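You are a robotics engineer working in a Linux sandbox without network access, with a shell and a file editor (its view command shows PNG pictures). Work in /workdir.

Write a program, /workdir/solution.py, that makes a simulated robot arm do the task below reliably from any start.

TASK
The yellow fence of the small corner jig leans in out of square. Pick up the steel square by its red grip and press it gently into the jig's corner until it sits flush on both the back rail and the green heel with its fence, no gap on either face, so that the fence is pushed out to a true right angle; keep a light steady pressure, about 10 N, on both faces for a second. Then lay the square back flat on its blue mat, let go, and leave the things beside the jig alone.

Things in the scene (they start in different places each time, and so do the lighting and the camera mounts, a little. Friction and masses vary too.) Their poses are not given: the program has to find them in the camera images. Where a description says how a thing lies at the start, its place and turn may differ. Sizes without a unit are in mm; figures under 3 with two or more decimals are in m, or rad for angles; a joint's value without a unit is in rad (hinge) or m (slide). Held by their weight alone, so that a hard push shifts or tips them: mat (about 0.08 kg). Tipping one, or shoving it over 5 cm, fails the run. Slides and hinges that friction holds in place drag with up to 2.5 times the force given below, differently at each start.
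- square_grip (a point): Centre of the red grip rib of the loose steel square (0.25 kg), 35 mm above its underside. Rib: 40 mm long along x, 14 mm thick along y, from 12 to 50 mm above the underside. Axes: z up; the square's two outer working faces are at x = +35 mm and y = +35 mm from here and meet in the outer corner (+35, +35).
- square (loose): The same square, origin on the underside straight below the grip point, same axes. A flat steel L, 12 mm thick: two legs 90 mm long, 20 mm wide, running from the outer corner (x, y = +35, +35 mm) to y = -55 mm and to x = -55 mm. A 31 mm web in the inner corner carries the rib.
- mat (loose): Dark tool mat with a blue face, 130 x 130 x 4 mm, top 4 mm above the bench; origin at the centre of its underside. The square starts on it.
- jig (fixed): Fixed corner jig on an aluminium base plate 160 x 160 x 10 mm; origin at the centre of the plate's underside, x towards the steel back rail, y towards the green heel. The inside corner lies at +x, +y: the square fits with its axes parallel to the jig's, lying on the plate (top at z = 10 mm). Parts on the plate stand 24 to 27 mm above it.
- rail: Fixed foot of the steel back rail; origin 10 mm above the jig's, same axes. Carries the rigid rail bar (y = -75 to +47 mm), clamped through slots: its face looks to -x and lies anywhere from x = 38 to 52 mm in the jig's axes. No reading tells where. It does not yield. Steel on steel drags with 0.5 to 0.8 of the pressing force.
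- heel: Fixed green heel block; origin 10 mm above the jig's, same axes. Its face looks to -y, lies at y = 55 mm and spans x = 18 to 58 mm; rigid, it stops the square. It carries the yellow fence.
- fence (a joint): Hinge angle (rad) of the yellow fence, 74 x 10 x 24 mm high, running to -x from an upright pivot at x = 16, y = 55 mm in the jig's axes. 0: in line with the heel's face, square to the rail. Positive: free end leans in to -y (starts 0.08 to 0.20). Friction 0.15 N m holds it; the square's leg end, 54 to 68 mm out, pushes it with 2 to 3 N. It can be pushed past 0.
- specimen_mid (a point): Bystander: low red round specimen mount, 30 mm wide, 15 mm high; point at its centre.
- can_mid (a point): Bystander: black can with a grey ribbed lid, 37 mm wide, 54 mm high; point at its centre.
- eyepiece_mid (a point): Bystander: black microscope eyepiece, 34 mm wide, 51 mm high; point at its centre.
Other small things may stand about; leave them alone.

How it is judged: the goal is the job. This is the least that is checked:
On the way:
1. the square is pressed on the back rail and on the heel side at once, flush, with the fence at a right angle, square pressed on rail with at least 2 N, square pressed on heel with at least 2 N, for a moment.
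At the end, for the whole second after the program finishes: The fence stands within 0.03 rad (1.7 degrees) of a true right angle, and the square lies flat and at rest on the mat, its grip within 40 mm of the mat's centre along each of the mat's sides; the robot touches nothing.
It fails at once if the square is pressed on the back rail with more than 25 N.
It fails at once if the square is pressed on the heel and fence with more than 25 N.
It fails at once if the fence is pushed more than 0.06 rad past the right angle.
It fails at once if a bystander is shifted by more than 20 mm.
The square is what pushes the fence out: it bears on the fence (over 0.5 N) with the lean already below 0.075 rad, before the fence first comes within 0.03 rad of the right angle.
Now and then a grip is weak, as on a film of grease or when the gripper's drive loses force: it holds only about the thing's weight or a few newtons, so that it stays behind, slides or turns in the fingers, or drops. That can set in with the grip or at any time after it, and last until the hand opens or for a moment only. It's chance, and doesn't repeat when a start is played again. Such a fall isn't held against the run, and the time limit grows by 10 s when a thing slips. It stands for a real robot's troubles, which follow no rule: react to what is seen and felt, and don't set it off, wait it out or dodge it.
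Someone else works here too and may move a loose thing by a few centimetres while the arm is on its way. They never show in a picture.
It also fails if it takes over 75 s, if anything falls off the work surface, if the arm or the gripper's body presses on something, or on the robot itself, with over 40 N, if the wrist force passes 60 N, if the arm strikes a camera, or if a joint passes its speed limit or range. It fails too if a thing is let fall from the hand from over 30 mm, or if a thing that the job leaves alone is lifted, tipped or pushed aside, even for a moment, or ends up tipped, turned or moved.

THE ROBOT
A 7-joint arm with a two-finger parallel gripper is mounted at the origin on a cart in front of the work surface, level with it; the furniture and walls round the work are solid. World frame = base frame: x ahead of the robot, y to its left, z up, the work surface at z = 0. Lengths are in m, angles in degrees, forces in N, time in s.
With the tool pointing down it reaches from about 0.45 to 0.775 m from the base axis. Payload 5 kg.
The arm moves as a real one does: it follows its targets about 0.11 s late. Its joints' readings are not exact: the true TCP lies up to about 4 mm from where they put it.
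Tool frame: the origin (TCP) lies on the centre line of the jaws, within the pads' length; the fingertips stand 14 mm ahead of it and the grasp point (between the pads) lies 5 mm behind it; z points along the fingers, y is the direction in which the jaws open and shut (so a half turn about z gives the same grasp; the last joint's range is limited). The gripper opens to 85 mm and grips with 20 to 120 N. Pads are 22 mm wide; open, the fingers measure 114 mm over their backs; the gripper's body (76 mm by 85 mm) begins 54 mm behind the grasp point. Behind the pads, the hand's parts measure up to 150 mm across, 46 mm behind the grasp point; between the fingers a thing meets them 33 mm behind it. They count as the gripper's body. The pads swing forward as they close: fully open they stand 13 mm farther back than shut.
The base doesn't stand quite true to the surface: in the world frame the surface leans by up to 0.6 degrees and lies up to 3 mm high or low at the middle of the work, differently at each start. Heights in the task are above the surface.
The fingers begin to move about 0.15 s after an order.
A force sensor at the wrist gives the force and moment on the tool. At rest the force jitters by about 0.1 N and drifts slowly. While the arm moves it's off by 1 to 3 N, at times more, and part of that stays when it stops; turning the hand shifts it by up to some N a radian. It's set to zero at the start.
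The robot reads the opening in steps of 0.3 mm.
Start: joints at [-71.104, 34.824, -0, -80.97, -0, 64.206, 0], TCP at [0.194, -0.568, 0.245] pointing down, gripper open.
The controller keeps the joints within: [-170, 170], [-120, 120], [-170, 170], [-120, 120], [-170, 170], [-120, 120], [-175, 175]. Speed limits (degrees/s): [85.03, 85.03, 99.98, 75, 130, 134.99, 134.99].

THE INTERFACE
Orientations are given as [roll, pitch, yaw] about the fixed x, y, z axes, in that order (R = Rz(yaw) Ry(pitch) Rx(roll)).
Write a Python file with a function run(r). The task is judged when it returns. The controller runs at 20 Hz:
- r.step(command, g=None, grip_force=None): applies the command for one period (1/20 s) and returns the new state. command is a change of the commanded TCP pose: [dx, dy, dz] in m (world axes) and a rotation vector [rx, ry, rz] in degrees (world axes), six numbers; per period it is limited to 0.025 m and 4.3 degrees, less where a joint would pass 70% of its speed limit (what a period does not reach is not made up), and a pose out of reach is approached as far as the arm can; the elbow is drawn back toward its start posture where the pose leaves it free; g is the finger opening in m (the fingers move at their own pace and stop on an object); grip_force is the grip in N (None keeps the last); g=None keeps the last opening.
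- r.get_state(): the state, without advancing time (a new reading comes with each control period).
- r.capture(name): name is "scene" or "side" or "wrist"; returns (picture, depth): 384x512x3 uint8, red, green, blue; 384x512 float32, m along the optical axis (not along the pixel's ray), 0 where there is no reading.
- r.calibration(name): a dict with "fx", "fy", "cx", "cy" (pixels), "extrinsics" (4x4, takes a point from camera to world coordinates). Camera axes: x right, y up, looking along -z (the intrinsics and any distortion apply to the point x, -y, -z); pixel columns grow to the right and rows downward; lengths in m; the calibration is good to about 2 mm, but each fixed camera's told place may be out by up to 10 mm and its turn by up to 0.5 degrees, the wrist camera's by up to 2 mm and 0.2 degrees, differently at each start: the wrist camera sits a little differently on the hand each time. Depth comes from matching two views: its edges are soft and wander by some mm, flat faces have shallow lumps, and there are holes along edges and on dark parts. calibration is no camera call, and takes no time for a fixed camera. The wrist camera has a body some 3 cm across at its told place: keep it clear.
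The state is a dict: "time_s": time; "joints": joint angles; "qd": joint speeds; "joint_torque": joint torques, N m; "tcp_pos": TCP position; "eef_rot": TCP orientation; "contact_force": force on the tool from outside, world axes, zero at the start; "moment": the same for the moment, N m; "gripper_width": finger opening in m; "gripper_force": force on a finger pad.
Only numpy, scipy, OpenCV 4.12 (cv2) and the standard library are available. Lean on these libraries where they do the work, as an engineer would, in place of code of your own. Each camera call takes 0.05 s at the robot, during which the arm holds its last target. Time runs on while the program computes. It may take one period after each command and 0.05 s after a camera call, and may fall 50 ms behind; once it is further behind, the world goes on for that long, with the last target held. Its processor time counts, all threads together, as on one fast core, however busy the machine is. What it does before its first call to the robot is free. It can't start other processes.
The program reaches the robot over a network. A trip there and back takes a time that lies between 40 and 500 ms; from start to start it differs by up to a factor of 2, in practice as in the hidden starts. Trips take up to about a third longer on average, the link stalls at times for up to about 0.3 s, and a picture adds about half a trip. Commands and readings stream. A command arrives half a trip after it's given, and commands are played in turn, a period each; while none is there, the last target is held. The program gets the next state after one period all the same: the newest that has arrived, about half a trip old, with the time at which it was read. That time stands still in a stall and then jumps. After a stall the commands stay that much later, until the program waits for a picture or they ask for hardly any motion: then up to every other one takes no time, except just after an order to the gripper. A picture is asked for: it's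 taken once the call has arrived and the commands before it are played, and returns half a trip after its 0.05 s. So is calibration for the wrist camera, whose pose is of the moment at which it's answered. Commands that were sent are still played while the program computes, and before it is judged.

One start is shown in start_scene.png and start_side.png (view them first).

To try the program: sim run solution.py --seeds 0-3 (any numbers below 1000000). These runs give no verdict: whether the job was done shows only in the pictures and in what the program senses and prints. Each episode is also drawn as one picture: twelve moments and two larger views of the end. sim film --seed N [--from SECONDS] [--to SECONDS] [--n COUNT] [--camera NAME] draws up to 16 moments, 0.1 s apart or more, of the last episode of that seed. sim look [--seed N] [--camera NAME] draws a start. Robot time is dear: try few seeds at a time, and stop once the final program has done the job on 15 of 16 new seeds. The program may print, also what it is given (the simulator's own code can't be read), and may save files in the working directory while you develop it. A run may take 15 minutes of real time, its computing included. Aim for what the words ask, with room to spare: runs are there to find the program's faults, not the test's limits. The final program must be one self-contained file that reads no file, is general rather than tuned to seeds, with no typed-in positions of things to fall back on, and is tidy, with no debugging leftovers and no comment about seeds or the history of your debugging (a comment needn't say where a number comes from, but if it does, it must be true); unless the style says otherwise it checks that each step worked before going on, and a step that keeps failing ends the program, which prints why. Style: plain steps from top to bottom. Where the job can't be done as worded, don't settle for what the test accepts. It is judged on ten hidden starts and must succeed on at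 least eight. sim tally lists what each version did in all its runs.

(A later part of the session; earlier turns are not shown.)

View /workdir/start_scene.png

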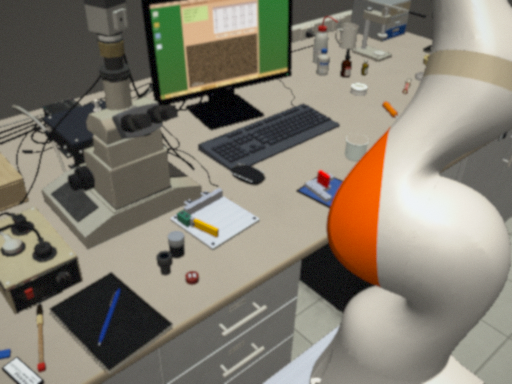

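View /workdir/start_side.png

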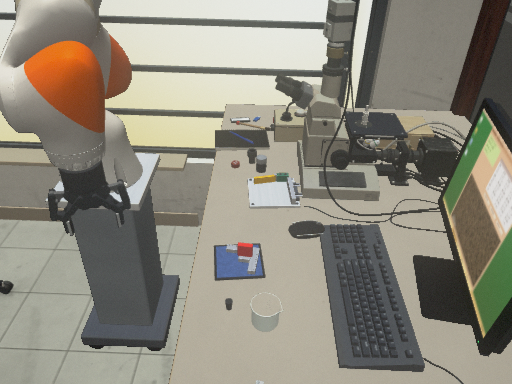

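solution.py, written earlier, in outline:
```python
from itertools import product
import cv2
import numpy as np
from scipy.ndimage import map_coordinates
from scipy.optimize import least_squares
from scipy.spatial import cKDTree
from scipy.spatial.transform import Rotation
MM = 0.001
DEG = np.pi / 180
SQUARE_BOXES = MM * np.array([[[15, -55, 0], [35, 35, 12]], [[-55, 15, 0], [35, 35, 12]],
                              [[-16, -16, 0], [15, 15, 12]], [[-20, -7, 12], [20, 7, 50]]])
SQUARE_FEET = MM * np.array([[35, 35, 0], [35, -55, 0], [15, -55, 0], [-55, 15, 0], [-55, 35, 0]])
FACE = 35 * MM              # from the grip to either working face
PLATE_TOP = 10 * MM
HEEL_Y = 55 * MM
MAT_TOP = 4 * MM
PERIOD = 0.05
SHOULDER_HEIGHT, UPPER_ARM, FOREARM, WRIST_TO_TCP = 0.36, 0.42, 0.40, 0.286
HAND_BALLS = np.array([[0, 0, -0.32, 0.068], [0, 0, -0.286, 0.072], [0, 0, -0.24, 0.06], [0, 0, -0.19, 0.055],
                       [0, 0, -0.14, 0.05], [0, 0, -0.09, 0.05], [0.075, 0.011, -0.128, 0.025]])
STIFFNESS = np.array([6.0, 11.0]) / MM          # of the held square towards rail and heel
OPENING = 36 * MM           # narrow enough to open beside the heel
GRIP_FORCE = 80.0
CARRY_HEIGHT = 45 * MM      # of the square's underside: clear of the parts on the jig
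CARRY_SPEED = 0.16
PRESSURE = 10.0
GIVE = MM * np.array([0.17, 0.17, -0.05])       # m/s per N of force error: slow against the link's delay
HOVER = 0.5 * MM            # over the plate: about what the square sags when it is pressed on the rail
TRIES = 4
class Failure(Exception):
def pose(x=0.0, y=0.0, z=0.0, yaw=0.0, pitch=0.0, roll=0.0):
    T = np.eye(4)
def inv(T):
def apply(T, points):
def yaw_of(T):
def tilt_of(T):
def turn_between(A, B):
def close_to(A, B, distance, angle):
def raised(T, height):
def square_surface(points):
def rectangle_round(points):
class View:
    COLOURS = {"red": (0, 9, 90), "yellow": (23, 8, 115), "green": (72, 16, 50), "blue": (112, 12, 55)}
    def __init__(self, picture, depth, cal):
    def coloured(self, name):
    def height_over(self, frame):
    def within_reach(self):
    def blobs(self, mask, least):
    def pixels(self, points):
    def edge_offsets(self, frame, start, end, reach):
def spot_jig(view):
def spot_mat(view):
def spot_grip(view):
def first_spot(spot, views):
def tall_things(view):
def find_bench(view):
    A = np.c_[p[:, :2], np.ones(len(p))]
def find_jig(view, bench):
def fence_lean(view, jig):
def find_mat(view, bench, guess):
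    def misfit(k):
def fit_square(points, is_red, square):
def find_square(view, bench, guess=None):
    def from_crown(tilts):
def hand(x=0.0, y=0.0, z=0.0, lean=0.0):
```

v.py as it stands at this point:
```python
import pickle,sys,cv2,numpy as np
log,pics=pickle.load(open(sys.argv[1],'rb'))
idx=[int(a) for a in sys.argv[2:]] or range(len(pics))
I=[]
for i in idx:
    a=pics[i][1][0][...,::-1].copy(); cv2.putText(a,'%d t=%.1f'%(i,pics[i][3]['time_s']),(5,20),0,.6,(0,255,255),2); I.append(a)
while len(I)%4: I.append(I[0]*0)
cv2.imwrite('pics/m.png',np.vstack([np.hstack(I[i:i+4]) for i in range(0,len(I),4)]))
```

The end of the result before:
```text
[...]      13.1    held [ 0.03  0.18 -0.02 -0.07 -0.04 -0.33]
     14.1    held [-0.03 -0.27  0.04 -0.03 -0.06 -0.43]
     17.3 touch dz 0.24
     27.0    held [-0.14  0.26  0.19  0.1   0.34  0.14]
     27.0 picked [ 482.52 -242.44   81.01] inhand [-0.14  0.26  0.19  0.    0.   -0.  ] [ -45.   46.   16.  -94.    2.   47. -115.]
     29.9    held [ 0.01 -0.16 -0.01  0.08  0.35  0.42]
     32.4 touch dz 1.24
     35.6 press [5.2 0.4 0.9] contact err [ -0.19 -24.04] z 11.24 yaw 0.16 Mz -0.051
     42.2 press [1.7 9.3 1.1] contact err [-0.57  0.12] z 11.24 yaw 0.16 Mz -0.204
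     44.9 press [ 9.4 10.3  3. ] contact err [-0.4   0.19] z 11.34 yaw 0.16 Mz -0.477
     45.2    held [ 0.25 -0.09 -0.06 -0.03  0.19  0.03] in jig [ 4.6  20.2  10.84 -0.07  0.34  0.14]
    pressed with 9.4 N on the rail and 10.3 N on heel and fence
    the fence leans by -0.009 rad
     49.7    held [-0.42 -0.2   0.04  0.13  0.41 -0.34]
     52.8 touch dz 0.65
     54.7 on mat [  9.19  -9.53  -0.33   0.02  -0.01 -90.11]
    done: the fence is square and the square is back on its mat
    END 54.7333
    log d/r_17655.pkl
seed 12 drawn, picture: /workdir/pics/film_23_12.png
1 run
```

```bash
cd /workdir; python3 -c "
import pickle,numpy as np
np.set_printoptions(suppress=True,precision=1)
log,pics=pickle.load(open('d/r_77320.pkl','rb'))
for c,k,s in sorted(log,key=lambda l:-np.linalg.norm(l[2]['contact_force']))[:6]: print(s['time_s'],s['contact_force'],s['gripper_width'])
"; sed -n '/^class Job/,$p' solution.py; awk 'length>120' solution.py
```

```text
42.0917 [-7.4  6.4 20.7] 0.012915
42.0417 [-6.5  5.9 17.8] 0.012915
41.9917 [-5.5  5.2 15. ] 0.012915
41.9417 [-4.3  4.5 12. ] 0.012915
32.1417 [-10.3  -8.1   0.4] 0.012915
29.9 [-9.4 -8.2  4.2] 0.012915
class Job:
    """What is known of the scene, and the steps that act on it."""

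    def __init__(self, r):
        self.arm = Arm(r)
        self.bench = self.jig = self.rail_x = self.mat = None
        self.jig_place = self.square_place = None       # rough positions to look at
        self.work_grip = None       # tool pose in the square's axes with which the jig can be reached
        self.grip = None            # the same as it is now; None with an empty hand
        self.pressed = False

    def survey(self):
        """Find the jig, the mat and the tall things in the fixed cameras."""
        views = [self.arm.look("side"), self.arm.look("scene")]
        self.jig_place = first_spot(spot_jig, views)
        self.mat = first_spot(spot_mat, views)
        self.square_place = first_spot(spot_grip, views) if self.mat is None else self.mat[:3, 3]
        if self.jig_place is None or self.square_place is None:
            raise Failure("the fixed cameras do not show both the jig and the square")
        if self.mat is None:        # washed out by glare; it lies under the square
            self.mat = pose(*self.square_place[:2])
        far_away = np.full((3, 3), 9.0)
        self.arm.obstacles = cKDTree(np.vstack([far_away, *map(tall_things, views)]), balanced_tree=False)

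    def viewpoint(self, place):
        """A tool pose from which the wrist camera overlooks a place on the bench."""
        for lean in (0, 8, 16, 24):
            for back in (50, 35, 20, 5):
                tool = hand(place[0] - (back + 2 * lean) * MM, place[1], 0.12, lean * DEG)
                if self.arm.can_stand(tool, margin=18 * MM):
                    return tool
        raise Failure("there is no room to look at %s" % place.round(3))

    def come_over_bench(self):
        self.arm.step(g=OPENING)
        self.arm.travel(self.viewpoint(self.square_place))

    def measure_jig(self):
        """Measure the jig from above."""
        self.arm.travel(self.viewpoint(self.jig_place))
        view = self.arm.look()
        self.bench = find_bench(view)
        self.jig, self.rail_x = find_jig(view, self.bench)
        if not 35 * MM < self.rail_x < 55 * MM:
            raise Failure("the rail seems to lie outside its slots")

    def choose_lean(self):
        """Lean the hand back no more than it takes to clear whatever overhangs the jig."""
        corner = self.jig @ pose(self.rail_x - FACE, HEEL_Y - FACE, PLATE_TOP)
        for margin in (20 * MM, 12 * MM):
            for lean in np.arange(0, 33, 2) * DEG:
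                self.work_grip = grip_with(lean)
                squares = (corner, raised(corner, 40 * MM), self.entry(PLATE_TOP), self.entry(CARRY_HEIGHT))
                if self.arm.can_stand(*(s @ self.work_grip for s in squares), margin=margin):
                    return
        raise Failure("there is no room for the hand over the jig's corner")

    def entry(self, height):
        """The square's pose over the plate, short of the rail and of the fence at its most leaning."""
        return self.jig @ pose(self.rail_x - FACE - 7 * MM, -4 * MM, height)

    def look_for_square(self):
        """The pose of the square where it lies; the fixed cameras help if it is not where it was."""
        self.arm.travel(self.viewpoint(self.square_place))
        try:
            return find_square(self.arm.look(), self.bench)
        except Failure:
            place = first_spot(spot_grip, map(self.arm.look, ("side", "scene")))
            if place is not None:
                self.square_place = place
            raise

    def levelled(self, square):
        """The pose without its tilt to the bench, if that is no more than the camera's noise."""
        on_bench = inv(self.bench) @ square
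        return self.bench @ pose(*on_bench[:3, 3], yaw_of(on_bench)) if tilt_of(on_bench) < 1.2 * DEG else square

    def can_take(self, square, grip):
        return self.arm.can_stand(square @ grip, raised(square @ grip, 45 * MM))

    def pick_up(self):
        """Grip the square by its rib and lift it; with the working grip wherever the arm allows that."""
        arm = self.arm
        square = self.levelled(self.look_for_square())
        grips = (self.work_grip, grip_with(0), pose(yaw=np.pi) @ grip_with(0),
                 grip_with(20 * DEG), pose(yaw=np.pi) @ grip_with(20 * DEG))
        for _ in range(TRIES):
            self.square_place = square[:3, 3]
            grip = next((g for g in grips if self.can_take(square, g)), None)
            if grip is None:
                raise Failure("the square lies where the hand cannot take it")
            arm.travel(raised(square @ grip, 45 * MM))
            before, square = square, self.levelled(find_square(arm.look(), self.bench, square))
            if close_to(before, square, 4 * MM, 4 * DEG):
                break
        else:
            raise Failure("the square keeps moving")
        arm.move(square @ grip, 0.07)
        arm.fingers(0.0)
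        self.grip = grip
        if not arm.holds_rib():
            raise Failure("the fingers did not close on the rib")
        lowest = apply(inv(self.bench) @ square, SQUARE_FEET)[:, 2].min()
        arm.move(raised(arm.target, max(CARRY_HEIGHT - lowest, 20 * MM)), 0.1)
        self.check_grip(4 * MM)

    def held_square(self, view):
        return find_square(view, self.bench, self.arm.tool() @ inv(self.grip))

    def check_grip(self, play=2.5 * MM):
        """Check by eye that the square sits in the fingers as it did, and note exactly where."""
        view = self.arm.look()
        self.arm.step()
        shift = self.grip @ inv(self.arm.tool()) @ self.held_square(view)
        if not close_to(shift, np.eye(4), play, 3 * DEG) or tilt_of(shift) > 1 * DEG:
            raise Failure("the square slipped in the fingers")
        self.grip = pose(*-shift[:3, 3]) @ self.grip
        return view

    def has_work_grip(self):
        return close_to(self.grip, self.work_grip, 10 * MM, 1 * DEG)

    def touch_down(self, square):
        """Lower the square to its pose on a support, the last bit by feel. Returns its pose just clear of it."""
        arm = self.arm
        arm.move(raised(square @ self.grip, 2 * MM), 0.06)
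        arm.tare()
        for _ in range(100):
            arm.step(raised(arm.target, -1.5 * MM * PERIOD * arm.fresh))
            if arm.load()[2] > 1.5:
                arm.step(raised(arm.target, arm.tool()[2, 3] - arm.target[2, 3] + HOVER))
                return arm.target @ inv(self.grip)
        raise Failure("the square does not come down on anything")

    def let_go(self):
        """Open the fingers and lift the hand off the square."""
        if self.grip is not None:
            self.square_place = self.arm.target[:3, 3]
        self.arm.fingers(OPENING)
        self.grip = None
        self.arm.move(raised(self.arm.target, max(0.095 - self.arm.target[2, 3], 5 * MM)), 0.12)

    def lower_as_held(self):
        """Bring a square that may hang askew out of the corner and down to just above what is under it."""
        arm = self.arm
        if np.linalg.norm(apply(inv(self.jig), arm.target[:3, 3]) - [10 * MM, 10 * MM, 45 * MM]) < 25 * MM:
            arm.glide(self.entry(PLATE_TOP + 1.5 * MM) @ self.grip, 0.03)
            arm.settle()
        feet = apply(self.held_square(arm.look()), SQUARE_FEET)
        over_plate = np.abs(apply(inv(self.jig), feet)[:, :2]).max(1).min() < 85 * MM
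        drop = apply(inv(self.bench), feet)[:, 2].min() - (PLATE_TOP if over_plate else MAT_TOP) - 1.5 * MM
        if drop > 1 * MM:
            arm.glide(raised(arm.target, -drop), 0.04)
            arm.settle()

    def free_hand(self):
        """After a mishap: set the square down if it is still held, so as to take it afresh."""
        self.arm.readings(4)
        for _ in range(2):
            try:
                if self.grip is not None and self.arm.holds_rib():
                    self.lower_as_held()
                return self.let_go()
            except Failure as why:
                print("free_hand:", why)
        raise Failure("the hand cannot be freed safely")

    def carry_to_jig(self):
        """Bring the square over the jig's plate, taking it anew on the mat if the first grip will not do."""
        if self.grip is None:
            self.pick_up()
        if not self.has_work_grip():
            self.lay_on_mat(self.work_grip)
            self.pick_up()
            if not self.has_work_grip():
                raise Failure("the square cannot be taken the way the jig needs")
        self.arm.travel(self.entry(CARRY_HEIGHT) @ self.grip, CARRY_SPEED)
        self.check_grip()

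    def pushing(self):
        """Forces with which the square pushes towards rail, heel and plate, and the moment on it about z."""
        load = self.arm.load().reshape(2, 3) @ self.jig[:3, :3]
        return load[0] * [-1, -1, 1], load[1, 2]

    def press(self, at, wanted, periods, limit, align=False):
        """Steer the square's commanded (x, y, z, yaw) in the jig, in place, until the pushes stay as wanted.

        An axis whose wanted push is NaN keeps its place. With align, the square also turns until
        the rail bears on the middle of its face rather than on one end. Returns the mean pushes.
        """
        arm, steady = self.arm, []
        for _ in range(240):
            push, moment = self.pushing()
            if arm.fresh:
                error = np.nan_to_num(wanted - push)
                at[:3] += GIVE * error * PERIOD
                off_middle = moment / push[0] + 10 * MM if align and push[0] > 2.5 else 0.0
                askew = abs(off_middle) > 25 * MM
                at[3] += np.sign(off_middle) * 0.4 * DEG * PERIOD * askew
                steady = steady + [push] if np.abs(error[:2]).max() < 1.2 and not askew else []
            if len(steady) >= periods:
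                return np.mean(steady, 0)
            if np.any(at[:2] > limit) or not arm.holds_rib() or arm.state["gripper_force"] < GRIP_FORCE / 4:
                raise Failure("the square gives way in the fingers")
            arm.step(self.jig @ pose(*at) @ self.grip)
        raise Failure("the pressure does not settle")

    def press_into_corner(self):
        """Seat the square on the rail, slide it along to the heel, pushing the fence out, and press on both."""
        arm, free = self.arm, np.nan
        corner = np.array([self.rail_x - FACE, HEEL_Y - FACE])
        limit = corner + 5 * MM
        at = np.r_[(inv(self.jig) @ self.touch_down(self.entry(PLATE_TOP)))[:3, 3], 0.0]

        at[0] = corner[0] - 1.5 * MM
        arm.glide(self.jig @ pose(*at) @ self.grip, 0.02)
        push = self.press(at, np.array([6.0, free, free]), 4, limit, align=True)
        at[0] -= push[0] / STIFFNESS[0] + 0.1 * MM
        arm.glide(self.jig @ pose(*at) @ self.grip, 0.02)

        # With the rail unloaded, what resists on the way is the fence alone; the heel must feel more than that.
        at[1] = corner[1] - 1.5 * MM
        arm.glide(self.jig @ pose(*at) @ self.grip, 0.009, bump=12.0)
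        on_heel = np.clip(self.pushing()[0][1] + 4.5, PRESSURE, PRESSURE + 2)
        self.press(at, np.array([free, on_heel, free]), 1, limit)
        push = self.press(at, np.array([PRESSURE, on_heel, 1.5]), 26, limit)
        if abs(at[1] - push[1] / STIFFNESS[1] - corner[1]) > 2.5 * MM:
            raise Failure("the square stopped short of the heel")
        self.check_grip()
        self.pressed = True
        print("pressed with %.1f N on the rail and %.1f N on heel and fence" % (push[0], push[1]))

        arm.glide(self.jig @ pose(at[0] - 5 * MM, at[1] - 5 * MM, at[2] + 1 * MM, at[3]) @ self.grip, 0.02)

    def check_fence(self):
        """Draw back from the corner and see that the fence stands at a right angle."""
        if self.grip is None:
            self.arm.travel(self.viewpoint(self.jig_place))
        else:
            self.arm.move(self.entry(CARRY_HEIGHT) @ self.grip, 0.08)
        lean = fence_lean(self.arm.look(), self.jig)
        print("the fence leans by %.3f rad" % lean)
        if abs(lean) > 0.025:
            self.pressed = lean < 0     # pressing again only helps a fence that still leans in
            raise Failure("the fence is not at a right angle")

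    def square_the_fence(self):
        if not self.pressed:
            self.carry_to_jig()
            self.press_into_corner()
        self.check_fence()

    def place_on_mat(self, next_grip):
        """The square's pose in the middle of the mat, along its sides, with the least turn that the arm can do."""
        places = [self.mat @ pose(yaw=k * 90 * DEG) @ pose(10 * MM, 10 * MM) for k in range(4)]
        places.sort(key=lambda p: straight_path(self.arm.target, p @ self.grip)[1])
        for place in places:
            if self.can_take(place, self.grip) and (next_grip is None or self.can_take(place, next_grip)):
                return place
        raise Failure("the arm cannot lay the square on the mat")

    def lay_on_mat(self, next_grip=None):
        """Carry the square over the mat, see where the mat is now, set the square down and let go."""
        for _ in range(TRIES):
            self.arm.travel(raised(self.place_on_mat(next_grip), CARRY_HEIGHT) @ self.grip, CARRY_SPEED)
            before, self.mat = self.mat, find_mat(self.check_grip(), self.bench, self.mat)
            if close_to(before, self.mat, 6 * MM, 6 * DEG):
                break
        self.touch_down(self.place_on_mat(next_grip))
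        self.let_go()

    def lies_on_mat(self, square, view):
        self.mat = find_mat(view, self.bench, self.mat)
        on_mat = inv(self.mat) @ square
        return np.abs(on_mat[:2, 3]).max() < 25 * MM and abs(on_mat[2, 3]) < 2.5 * MM and tilt_of(on_mat) < 2 * DEG

    def put_back(self):
        """Lay the square on its mat and see that it lies flat near the middle."""
        if self.grip is None:
            self.pick_up()
        self.lay_on_mat()
        view = self.arm.look()
        if not self.lies_on_mat(find_square(view, self.bench), view):
            raise Failure("the square does not lie flat in the middle of the mat")


def attempt(step, job):
    """Do a step; after a mishap, free the hand and do it again."""
    for _ in range(TRIES):
        try:
            return step()
        except Failure as why:
            reason = why
            print("%s at %.1f s: %s" % (step.__name__, job.arm.state["time_s"], why))
            job.free_hand()
    raise Failure("%s keeps failing: %s" % (step.__name__, reason))


def run(r):
    job = Job(r)
    try:
        attempt(job.survey, job)
        attempt(job.come_over_bench, job)
        attempt(job.measure_jig, job)
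        job.choose_lean()
        attempt(job.square_the_fence, job)
        attempt(job.put_back, job)
        print("done: the fence is square and the square is back on its mat")
    except Failure as why:
        print("stopped:", why)
```

```bash
cd /workdir; python3 - <<'E'
s=open('solution.py').read()
def rep(a,b):
    global s
    assert s.count(a)==1,a
    s=s.replace(a,b)
rep("raised(square @ self.grip, 2 * MM), 0.06)","raised(square @ self.grip, 1.5 * MM), 0.06)")
rep('''range(100):
            arm.step(raised(arm.target, -1.5 * MM * PERIOD * arm.fresh))''','''range(120):
            arm.step(raised(arm.target, -1 * MM * PERIOD) if arm.fresh else None)''')
rep("np.full((3, 3), 9.0)\n","np.full((3, 3), 9.0)     # so that the tree is never empty\n")
rep('''        self.pressed = False

''','''        self.pressed = False        # whether the square has been pressed flush into the corner

''')
rep('''    def square_the_fence(self):
''','''    def square_the_fence(self):
        """Fetch the square, press it into the corner and check the fence."""
''')
open('solution.py','w').write(s)
E
sim run solution.py --seeds 2000-2007
```

```text
seed 2000: ran (39.95 s, 0.21 s of it while the program computed)
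  peaks (forces smoothed over 0.04 s; joint_speed as a share of its limit): {'wrist_N': 13.79, 'joint_speed': 0.36}
  printed:
    pressed with 9.2 N on the rail and 9.9 N on heel and fence
    the fence leans by -0.003 rad
    done: the fence is square and the square is back on its mat
seed 2001: ran (40.15 s, 0.26 s of it while the program computed)
  peaks (forces smoothed over 0.04 s; joint_speed as a share of its limit): {'wrist_N': 14.11, 'joint_speed': 0.35}
  printed:
    pressed with 9.3 N on the rail and 10.3 N on heel and fence
    the fence leans by -0.004 rad
    done: the fence is square and the square is back on its mat
seed 2002: ran (41.45 s, 0.3 s of it while the program computed)
  peaks (forces smoothed over 0.04 s; joint_speed as a share of its limit): {'wrist_N': 13.88, 'joint_speed': 0.48}
  printed:
    pressed with 9.3 N on the rail and 9.9 N on heel and fence
    the fence leans by -0.002 rad
    done: the fence is square and the square is back on its mat
seed 2003: ran (46.74 s, 0.19 s of it while the program computed)
  peaks (forces smoothed over 0.04 s; joint_speed as a share of its limit): {'wrist_N': 13.87, 'joint_speed': 0.37}
  printed:
    pressed with 9.3 N on the rail and 9.9 N on heel and fence
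    the fence leans by -0.001 rad
    done: the fence is square and the square is back on its mat
seed 2004: ran (39.02 s, 0.15 s of it while the program computed)
  peaks (forces smoothed over 0.04 s; joint_speed as a share of its limit): {'wrist_N': 14.35, 'joint_speed': 0.37}
  printed:
    pressed with 9.4 N on the rail and 10.2 N on heel and fence
    the fence leans by -0.006 rad
    done: the fence is square and the square is back on its mat
seed 2005: ran (42.35 s, 0.23 s of it while the program computed)
  peaks (forces smoothed over 0.04 s; joint_speed as a share of its limit): {'wrist_N': 14.99, 'joint_speed': 0.34}
  printed:
    pressed with 9.2 N on the rail and 11.7 N on heel and fence
    the fence leans by -0.008 rad
    done: the fence is square and the square is back on its mat
seed 2006: ran (46.58 s, 0.14 s of it while the program computed)
  peaks (forces smoothed over 0.04 s; joint_speed as a share of its limit): {'wrist_N': 13.57, 'joint_speed': 0.42}
  printed:
    pressed with 9.2 N on the rail and 9.7 N on heel and fence
    the fence leans by -0.001 rad
    done: the fence is square and the square is back on its mat
seed 2007: ran (44.43 s, 0.15 s of it while the program computed)
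  peaks (forces smoothed over 0.04 s; joint_speed as a share of its limit): {'wrist_N': 14.2, 'joint_speed': 0.41}
  printed:
    pressed with 9.3 N on the rail and 10.5 N on heel and fence
    the fence leans by -0.008 rad
    done: the fence is square and the square is back on its mat
seed 2000 drawn, picture: /workdir/pics/film_31_2000.png
seed 2001 drawn, picture: /workdir/pics/film_31_2001.png
seed 2002 drawn, picture: /workdir/pics/film_31_2002.png
seed 2003 drawn, picture: /workdir/pics/film_31_2003.png
seed 2004 drawn, picture: /workdir/pics/film_31_2004.png
seed 2005 drawn, picture: /workdir/pics/film_31_2005.png
seed 2006 drawn, picture: /workdir/pics/film_31_2006.png
seed 2007 drawn, picture: /workdir/pics/film_31_2007.png
8 run
```

```bash
cd /workdir; sim run solution.py --seeds 2008-2015 | grep -v drawn; sim tally | tail -20; python3 -c "
import cv2,numpy as np,glob
I=[]
for s in range(2000,2016):
  a=cv2.imread(glob.glob(f'pics/film_*_{s}.png')[0])[675:,:]
  b=np.hstack([cv2.resize(a[130:430,130:430],(240,240)),cv2.resize(a[130:370,810:1050],(240,240))]);cv2.putText(b,str(s),(5,20),0,.6,(0,255,255),2);I.append(b)
cv2.imwrite('pics/m.png',np.vstack([np.hstack(I[i:i+4]) for i in range(0,16,4)]))"
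```

View /workdir/pics/m.png

```text
seed 2008: ran (41.27 s, 0.29 s of it while the program computed)
  peaks (forces smoothed over 0.04 s; joint_speed as a share of its limit): {'wrist_N': 13.96, 'joint_speed': 0.36}
  printed:
    pressed with 9.3 N on the rail and 10.3 N on heel and fence
    the fence leans by -0.002 rad
    done: the fence is square and the square is back on its mat
seed 2009: ran (40.87 s, 0.32 s of it while the program computed)
  peaks (forces smoothed over 0.04 s; joint_speed as a share of its limit): {'wrist_N': 14.04, 'joint_speed': 0.36}
  printed:
    pressed with 9.2 N on the rail and 10.1 N on heel and fence
    the fence leans by -0.004 rad
    done: the fence is square and the square is back on its mat
seed 2010: ran (40.01 s, 0.14 s of it while the program computed)
  peaks (forces smoothed over 0.04 s; joint_speed as a share of its limit): {'wrist_N': 13.77, 'joint_speed': 0.43}
  printed:
    pressed with 9.3 N on the rail and 9.8 N on heel and fence
    the fence leans by -0.006 rad
    done: the fence is square and the square is back on its mat
seed 2011: ran (39.33 s, 0.35 s of it while the program computed)
  peaks (forces smoothed over 0.04 s; joint_speed as a share of its limit): {'wrist_N': 13.9, 'joint_speed': 0.41}
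  printed:
    pressed with 9.2 N on the rail and 9.9 N on heel and fence
    the fence leans by -0.006 rad
    done: the fence is square and the square is back on its mat
seed 2012: ran (40.99 s, 0.33 s of it while the program computed)
  peaks (forces smoothed over 0.04 s; joint_speed as a share of its limit): {'wrist_N': 14.28, 'joint_speed': 0.38}
  printed:
    pressed with 9.5 N on the rail and 10.3 N on heel and fence
    the fence leans by -0.001 rad
    done: the fence is square and the square is back on its mat
seed 2013: ran (47.71 s, 0.16 s of it while the program computed)
  peaks (forces smoothed over 0.04 s; joint_speed as a share of its limit): {'wrist_N': 9.81, 'joint_speed': 0.54}
  printed:
    square_the_fence at 11.9 s: the square slipped out of the fingers
    square_the_fence at 23.8 s: the square slipped in the fingers
    square_the_fence at 33.2 s: the square slipped in the fingers
    square_the_fence at 42.9 s: the square slipped in the fingers
    stopped: square_the_fence keeps failing: the square slipped in the fingers
seed 2014: ran (38.38 s, 0.15 s of it while the program computed)
  peaks (forces smoothed over 0.04 s; joint_speed as a share of its limit): {'wrist_N': 14.15, 'joint_speed': 0.35}
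  printed:
    pressed with 9.5 N on the rail and 10.1 N on heel and fence
    the fence leans by -0.004 rad
    done: the fence is square and the square is back on its mat
seed 2015: ran (43.29 s, 0.21 s of it while the program computed)
  peaks (forces smoothed over 0.04 s; joint_speed as a share of its limit): {'wrist_N': 13.9, 'joint_speed': 0.44}
  printed:
    pressed with 9.4 N on the rail and 10.2 N on heel and fence
    the fence leans by 0.004 rad
    done: the fence is square and the square is back on its mat
8 run
version 1, p0.py: 1 runs, on seeds 1; peak wrist force 0 N, highest fall 0 mm, largest shift of a thing to be left alone 0 mm
version 2, p1.py: 2 runs, on seeds 1-2; peak wrist force 1 N, highest fall 0 mm, largest shift of a thing to be left alone 0 mm
version 3, t.py: 1 runs, on seeds 1; peak wrist force 24 N, highest fall 0 mm, largest shift of a thing to be left alone 0 mm
version 4, t.py: 2 runs, on seeds 1-2; peak wrist force 21 N, highest fall 0 mm, largest shift of a thing to be left alone 0 mm
version 5, t.py: 4 runs, on seeds 10,12,26,42; peak wrist force 16 N, highest fall 0 mm, largest shift of a thing to be left alone 0 mm
version 6, t.py: 6 runs, on seeds 100-105; peak wrist force 15 N, highest fall 0 mm, largest shift of a thing to be left alone 0 mm
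version 7, t.py: 4 runs, on seeds 100-101,103,105; peak wrist force 15 N, highest fall 32 mm, largest shift of a thing to be left alone 0 mm
version 8, t.py: 2 runs, on seeds 34,305; peak wrist force 21 N, highest fall 0 mm, largest shift of a thing to be left alone 0 mm
version 9, t.py: 1 runs, on seeds 12; peak wrist force 15 N, highest fall 0 mm, largest shift of a thing to be left alone 0 mm
version 10, solution.py as it stands: 16 runs, on seeds 2000-2015; peak wrist force 15 N, highest fall 0 mm, largest shift of a thing to be left alone 0 mm
```

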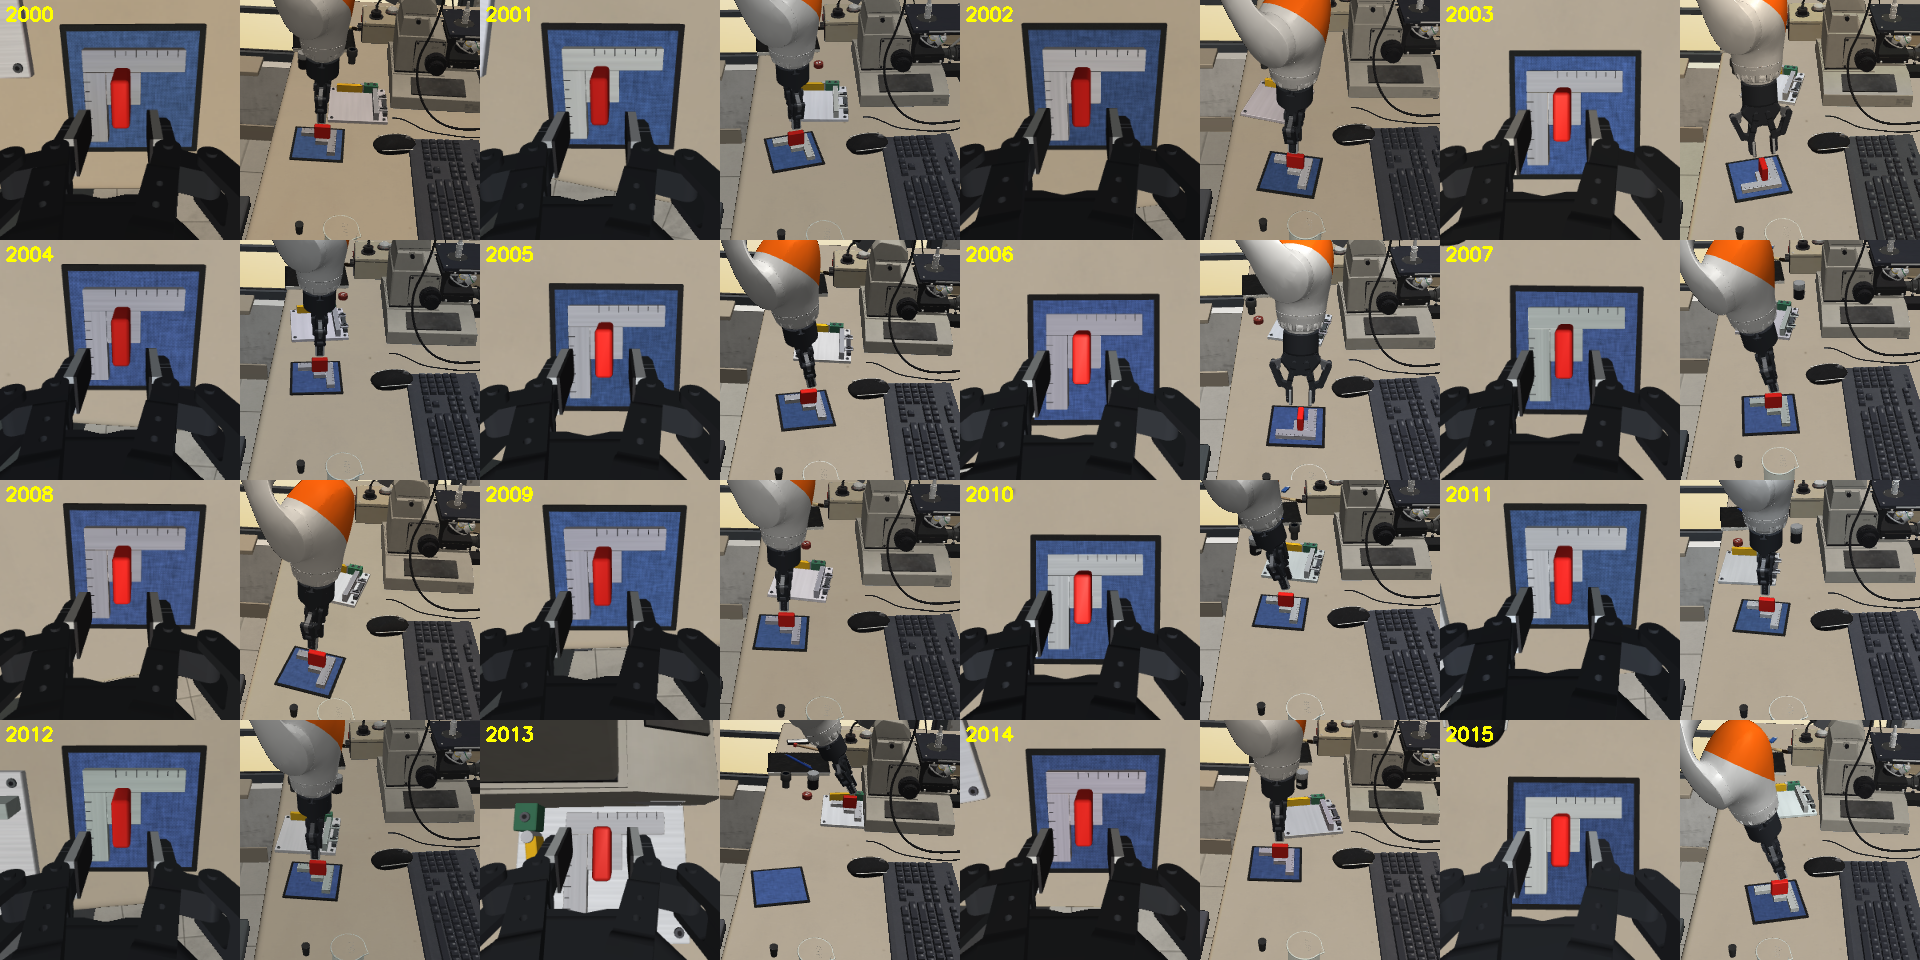

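```bash
cd /workdir; sim film --seed 2013 --from 9 --to 34 --n 16 --camera wrist; cat > a7.py <<'E'
from solution import *
import pickle,glob
np.set_printoptions(suppress=True,precision=2,linewidth=200)
for f in sorted(glob.glob('d/r_*.pkl')):
  log,pics=pickle.load(open(f,'rb'))
  V=[View(*p[1],p[2]) for p in pics];b=find_bench(V[2]);o=[]
  for v,p in zip(V,pics):
    s=p[3]
    if .012<s['gripper_width']<.0135:
      T=pose(*s['tcp_pos'],*s['eef_rot'][::-1]*DEG);lean=round(tilt_of(inv(b)@T@pose(roll=np.pi))/DEG/2)*2
      g=grip_with(lean*DEG);d=g@inv(T)@find_square(v,b,T@inv(g));o.append('%.1f/%.2f'%(yaw_of(d)/DEG,tilt_of(d)/DEG))
  print(f,lean,o)
E
python3 a7.py
```

```text
picture: /workdir/pics/part_0_2013.png
d/r_15054.pkl 14 ['0.6/0.13', '0.4/0.15', '0.8/0.30', '0.3/0.14', '0.3/0.15', '0.1/0.22']
d/r_17655.pkl 14 ['0.3/0.20', '1.1/0.26', '0.5/0.05', '0.1/0.35', '0.4/0.36', '0.0/0.19', '1.2/0.37', '-0.3/0.42']
d/r_202.pkl 12 ['0.2/0.04', '-0.0/0.04', '-0.2/0.18', '0.1/0.05', '0.1/0.09', '0.1/0.08']
d/r_30462.pkl 0 ['0.1/0.10', '0.2/0.17', '-0.3/0.05', '0.1/0.14', '0.4/0.16', '0.2/0.11']
d/r_3114.pkl 20 ['0.8/0.10', '-0.0/0.13', '0.6/0.31', '-0.4/0.09', '0.4/0.10', '1.7/0.05']
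d/r_4847.pkl 0 ['0.3/0.13', '0.0/0.14', '-0.2/0.34', '-0.0/0.17', '-0.0/0.30', '0.1/0.24']
d/r_52320.pkl 30 ['1.2/0.48', '1.3/0.39', '0.4/0.19', '1.3/0.37', '1.0/0.37', '1.3/0.38']
d/r_62334.pkl 14 ['0.2/0.16', '0.2/0.24', '0.2/0.30', '0.4/0.19', '0.4/0.29']
d/r_65497.pkl 0 ['0.2/0.10', '0.5/0.07', '-0.1/0.07', '0.4/0.11', '0.7/0.21', '0.0/0.12', '0.1/0.06']
d/r_73607.pkl 22 ['0.7/0.05', '1.0/0.11', '1.3/1.38', '1.7/1.33', '1.7/0.07', '1.6/0.09', '1.3/0.35', '0.8/0.09', '0.9/0.06']
d/r_77320.pkl 12 ['0.7/0.10', '0.2/0.12', '0.2/0.20', '0.8/0.08', '0.5/0.10', '0.5/0.15']
d/r_79683.pkl 0 ['-0.1/0.20', '-0.0/0.22', '-0.2/0.15', '1.0/0.13', '0.6/0.09', '-0.0/0.14']
d/r_85324.pkl 6 ['0.3/0.03', '0.3/0.07', '0.4/0.17', '0.2/0.10', '0.2/0.13', '0.2/0.07']
d/r_98300.pkl 4 ['0.4/0.04', '0.0/0.15', '-0.1/0.27', '0.5/0.05', '0.1/0.05', '0.4/0.03', '0.3/0.08']
```

View /workdir/pics/part_0_2013.png

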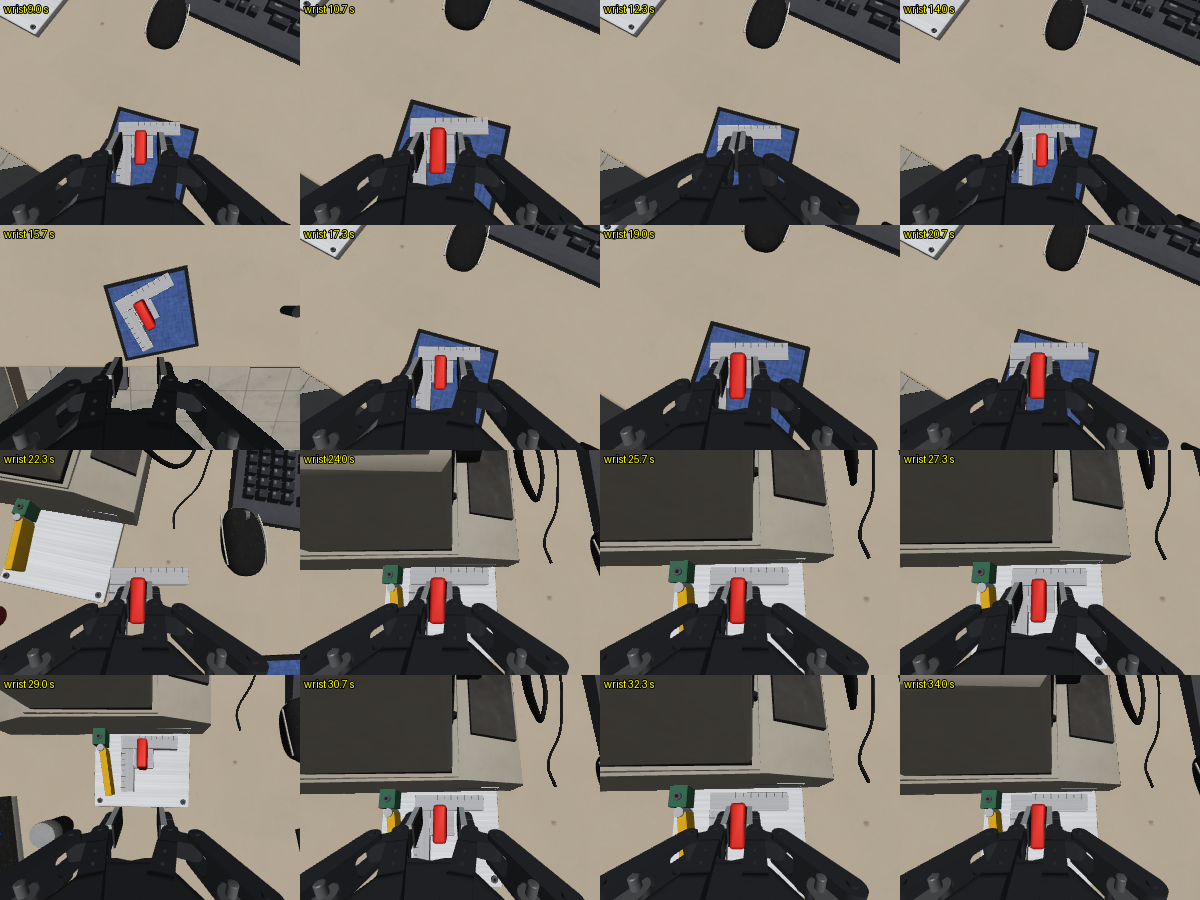

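```bash
cd /workdir; sim film --seed 2013 --from 5.0 --to 5.2 --n 2 --camera wrist; a=$(sim look --seed 2013 --camera side | cut -d' ' -f2); b=$(sim look --seed 2013 --camera scene | cut -d' ' -f2); python3 -c "
import cv2,numpy as np
A=np.hstack([cv2.resize(cv2.imread('$a')[130:230,220:380],(960,600),interpolation=2),cv2.resize(cv2.imread('$b')[150:250,120:280],(960,600),interpolation=2)])
I=[cv2.imread(l.split()[-1]) for l in open('looks.txt')]
def gap(a):
    h=cv2.cvtColor(a,cv2.COLOR_BGR2HSV)[140:230,200:340];m=(abs(h[...,0]-72.)<16)&(h[...,1]>50);y,x=np.nonzero(m);return np.median(x),np.median(y)
I.sort(key=lambda a:-gap(a)[0])
B=np.vstack([np.hstack([cv2.resize(a[140:230,235:355],(320,240),interpolation=2) for a in I[i:i+6]]) for i in (0,6)])
cv2.imwrite('pics/m.png',np.vstack([A,B]))"
```

View /workdir/pics/m.png

```text
picture: /workdir/pics/part_1_2013.png
```

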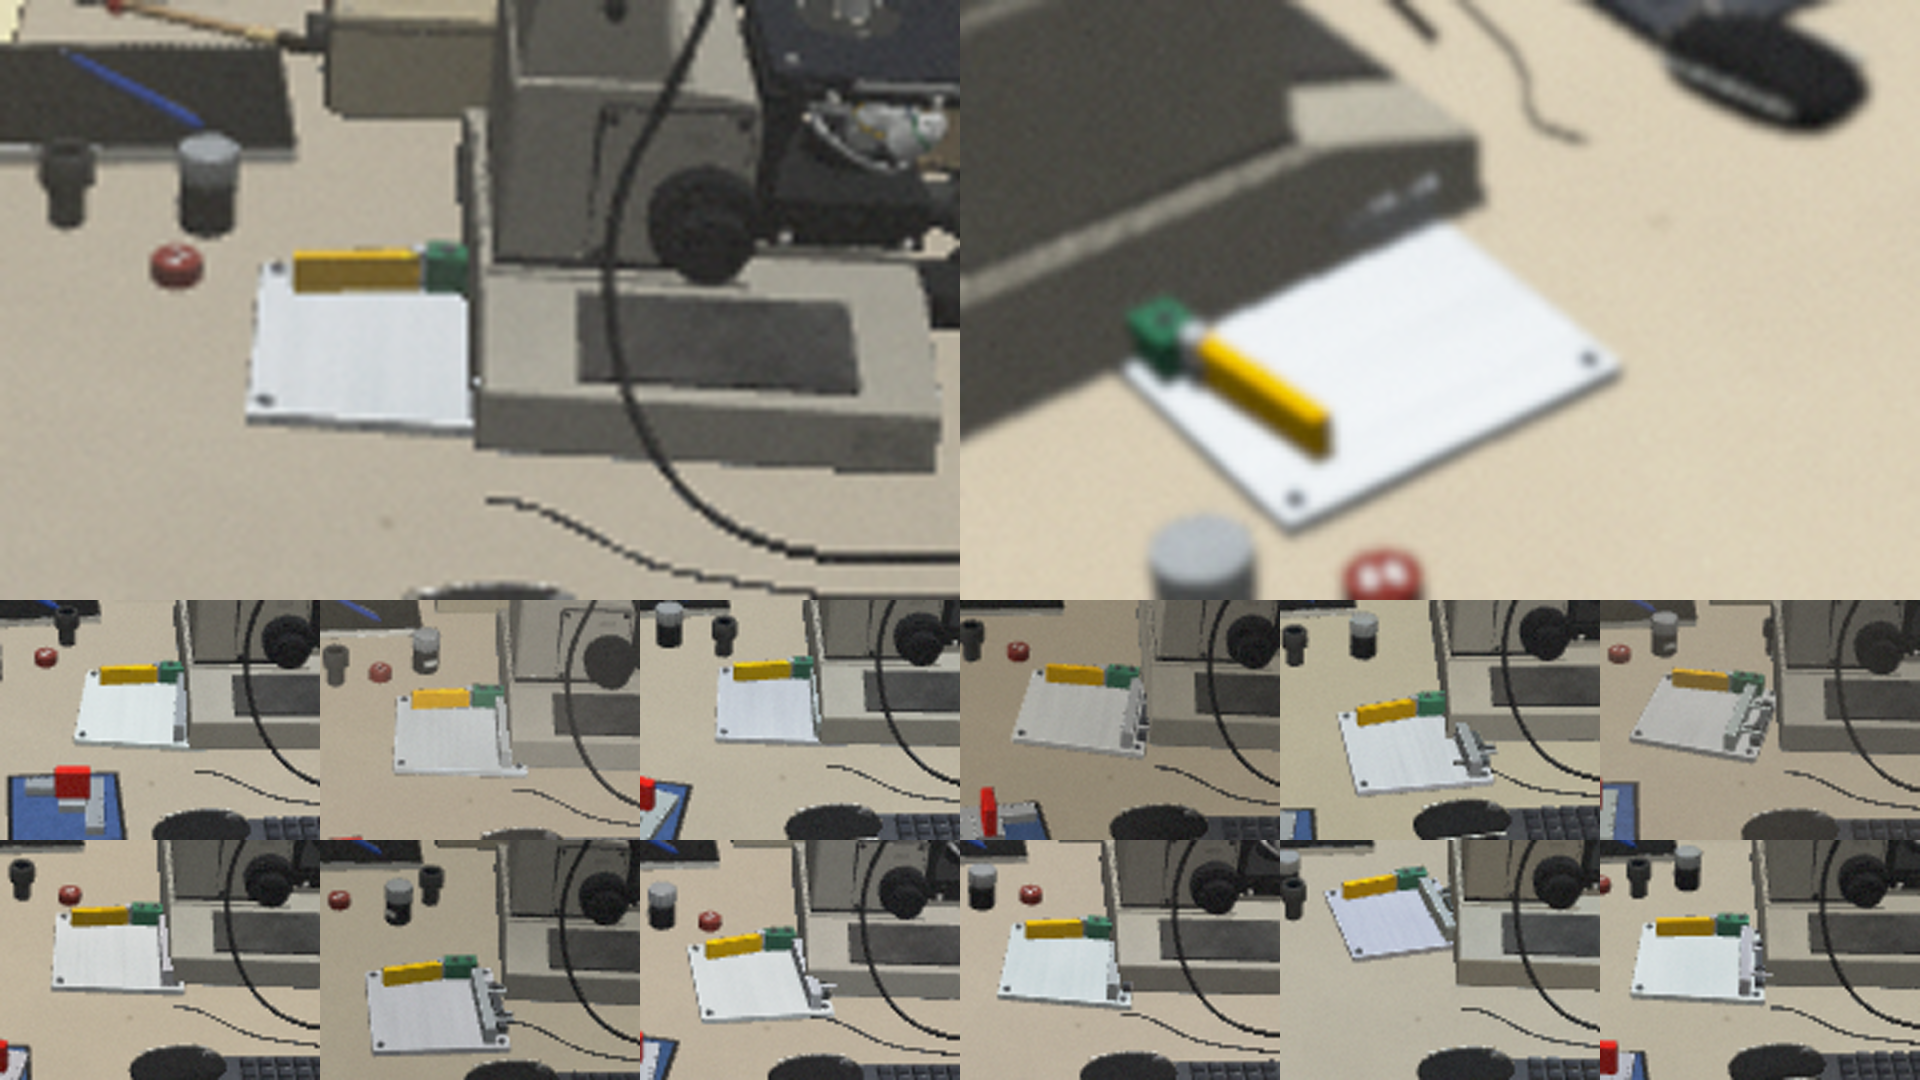

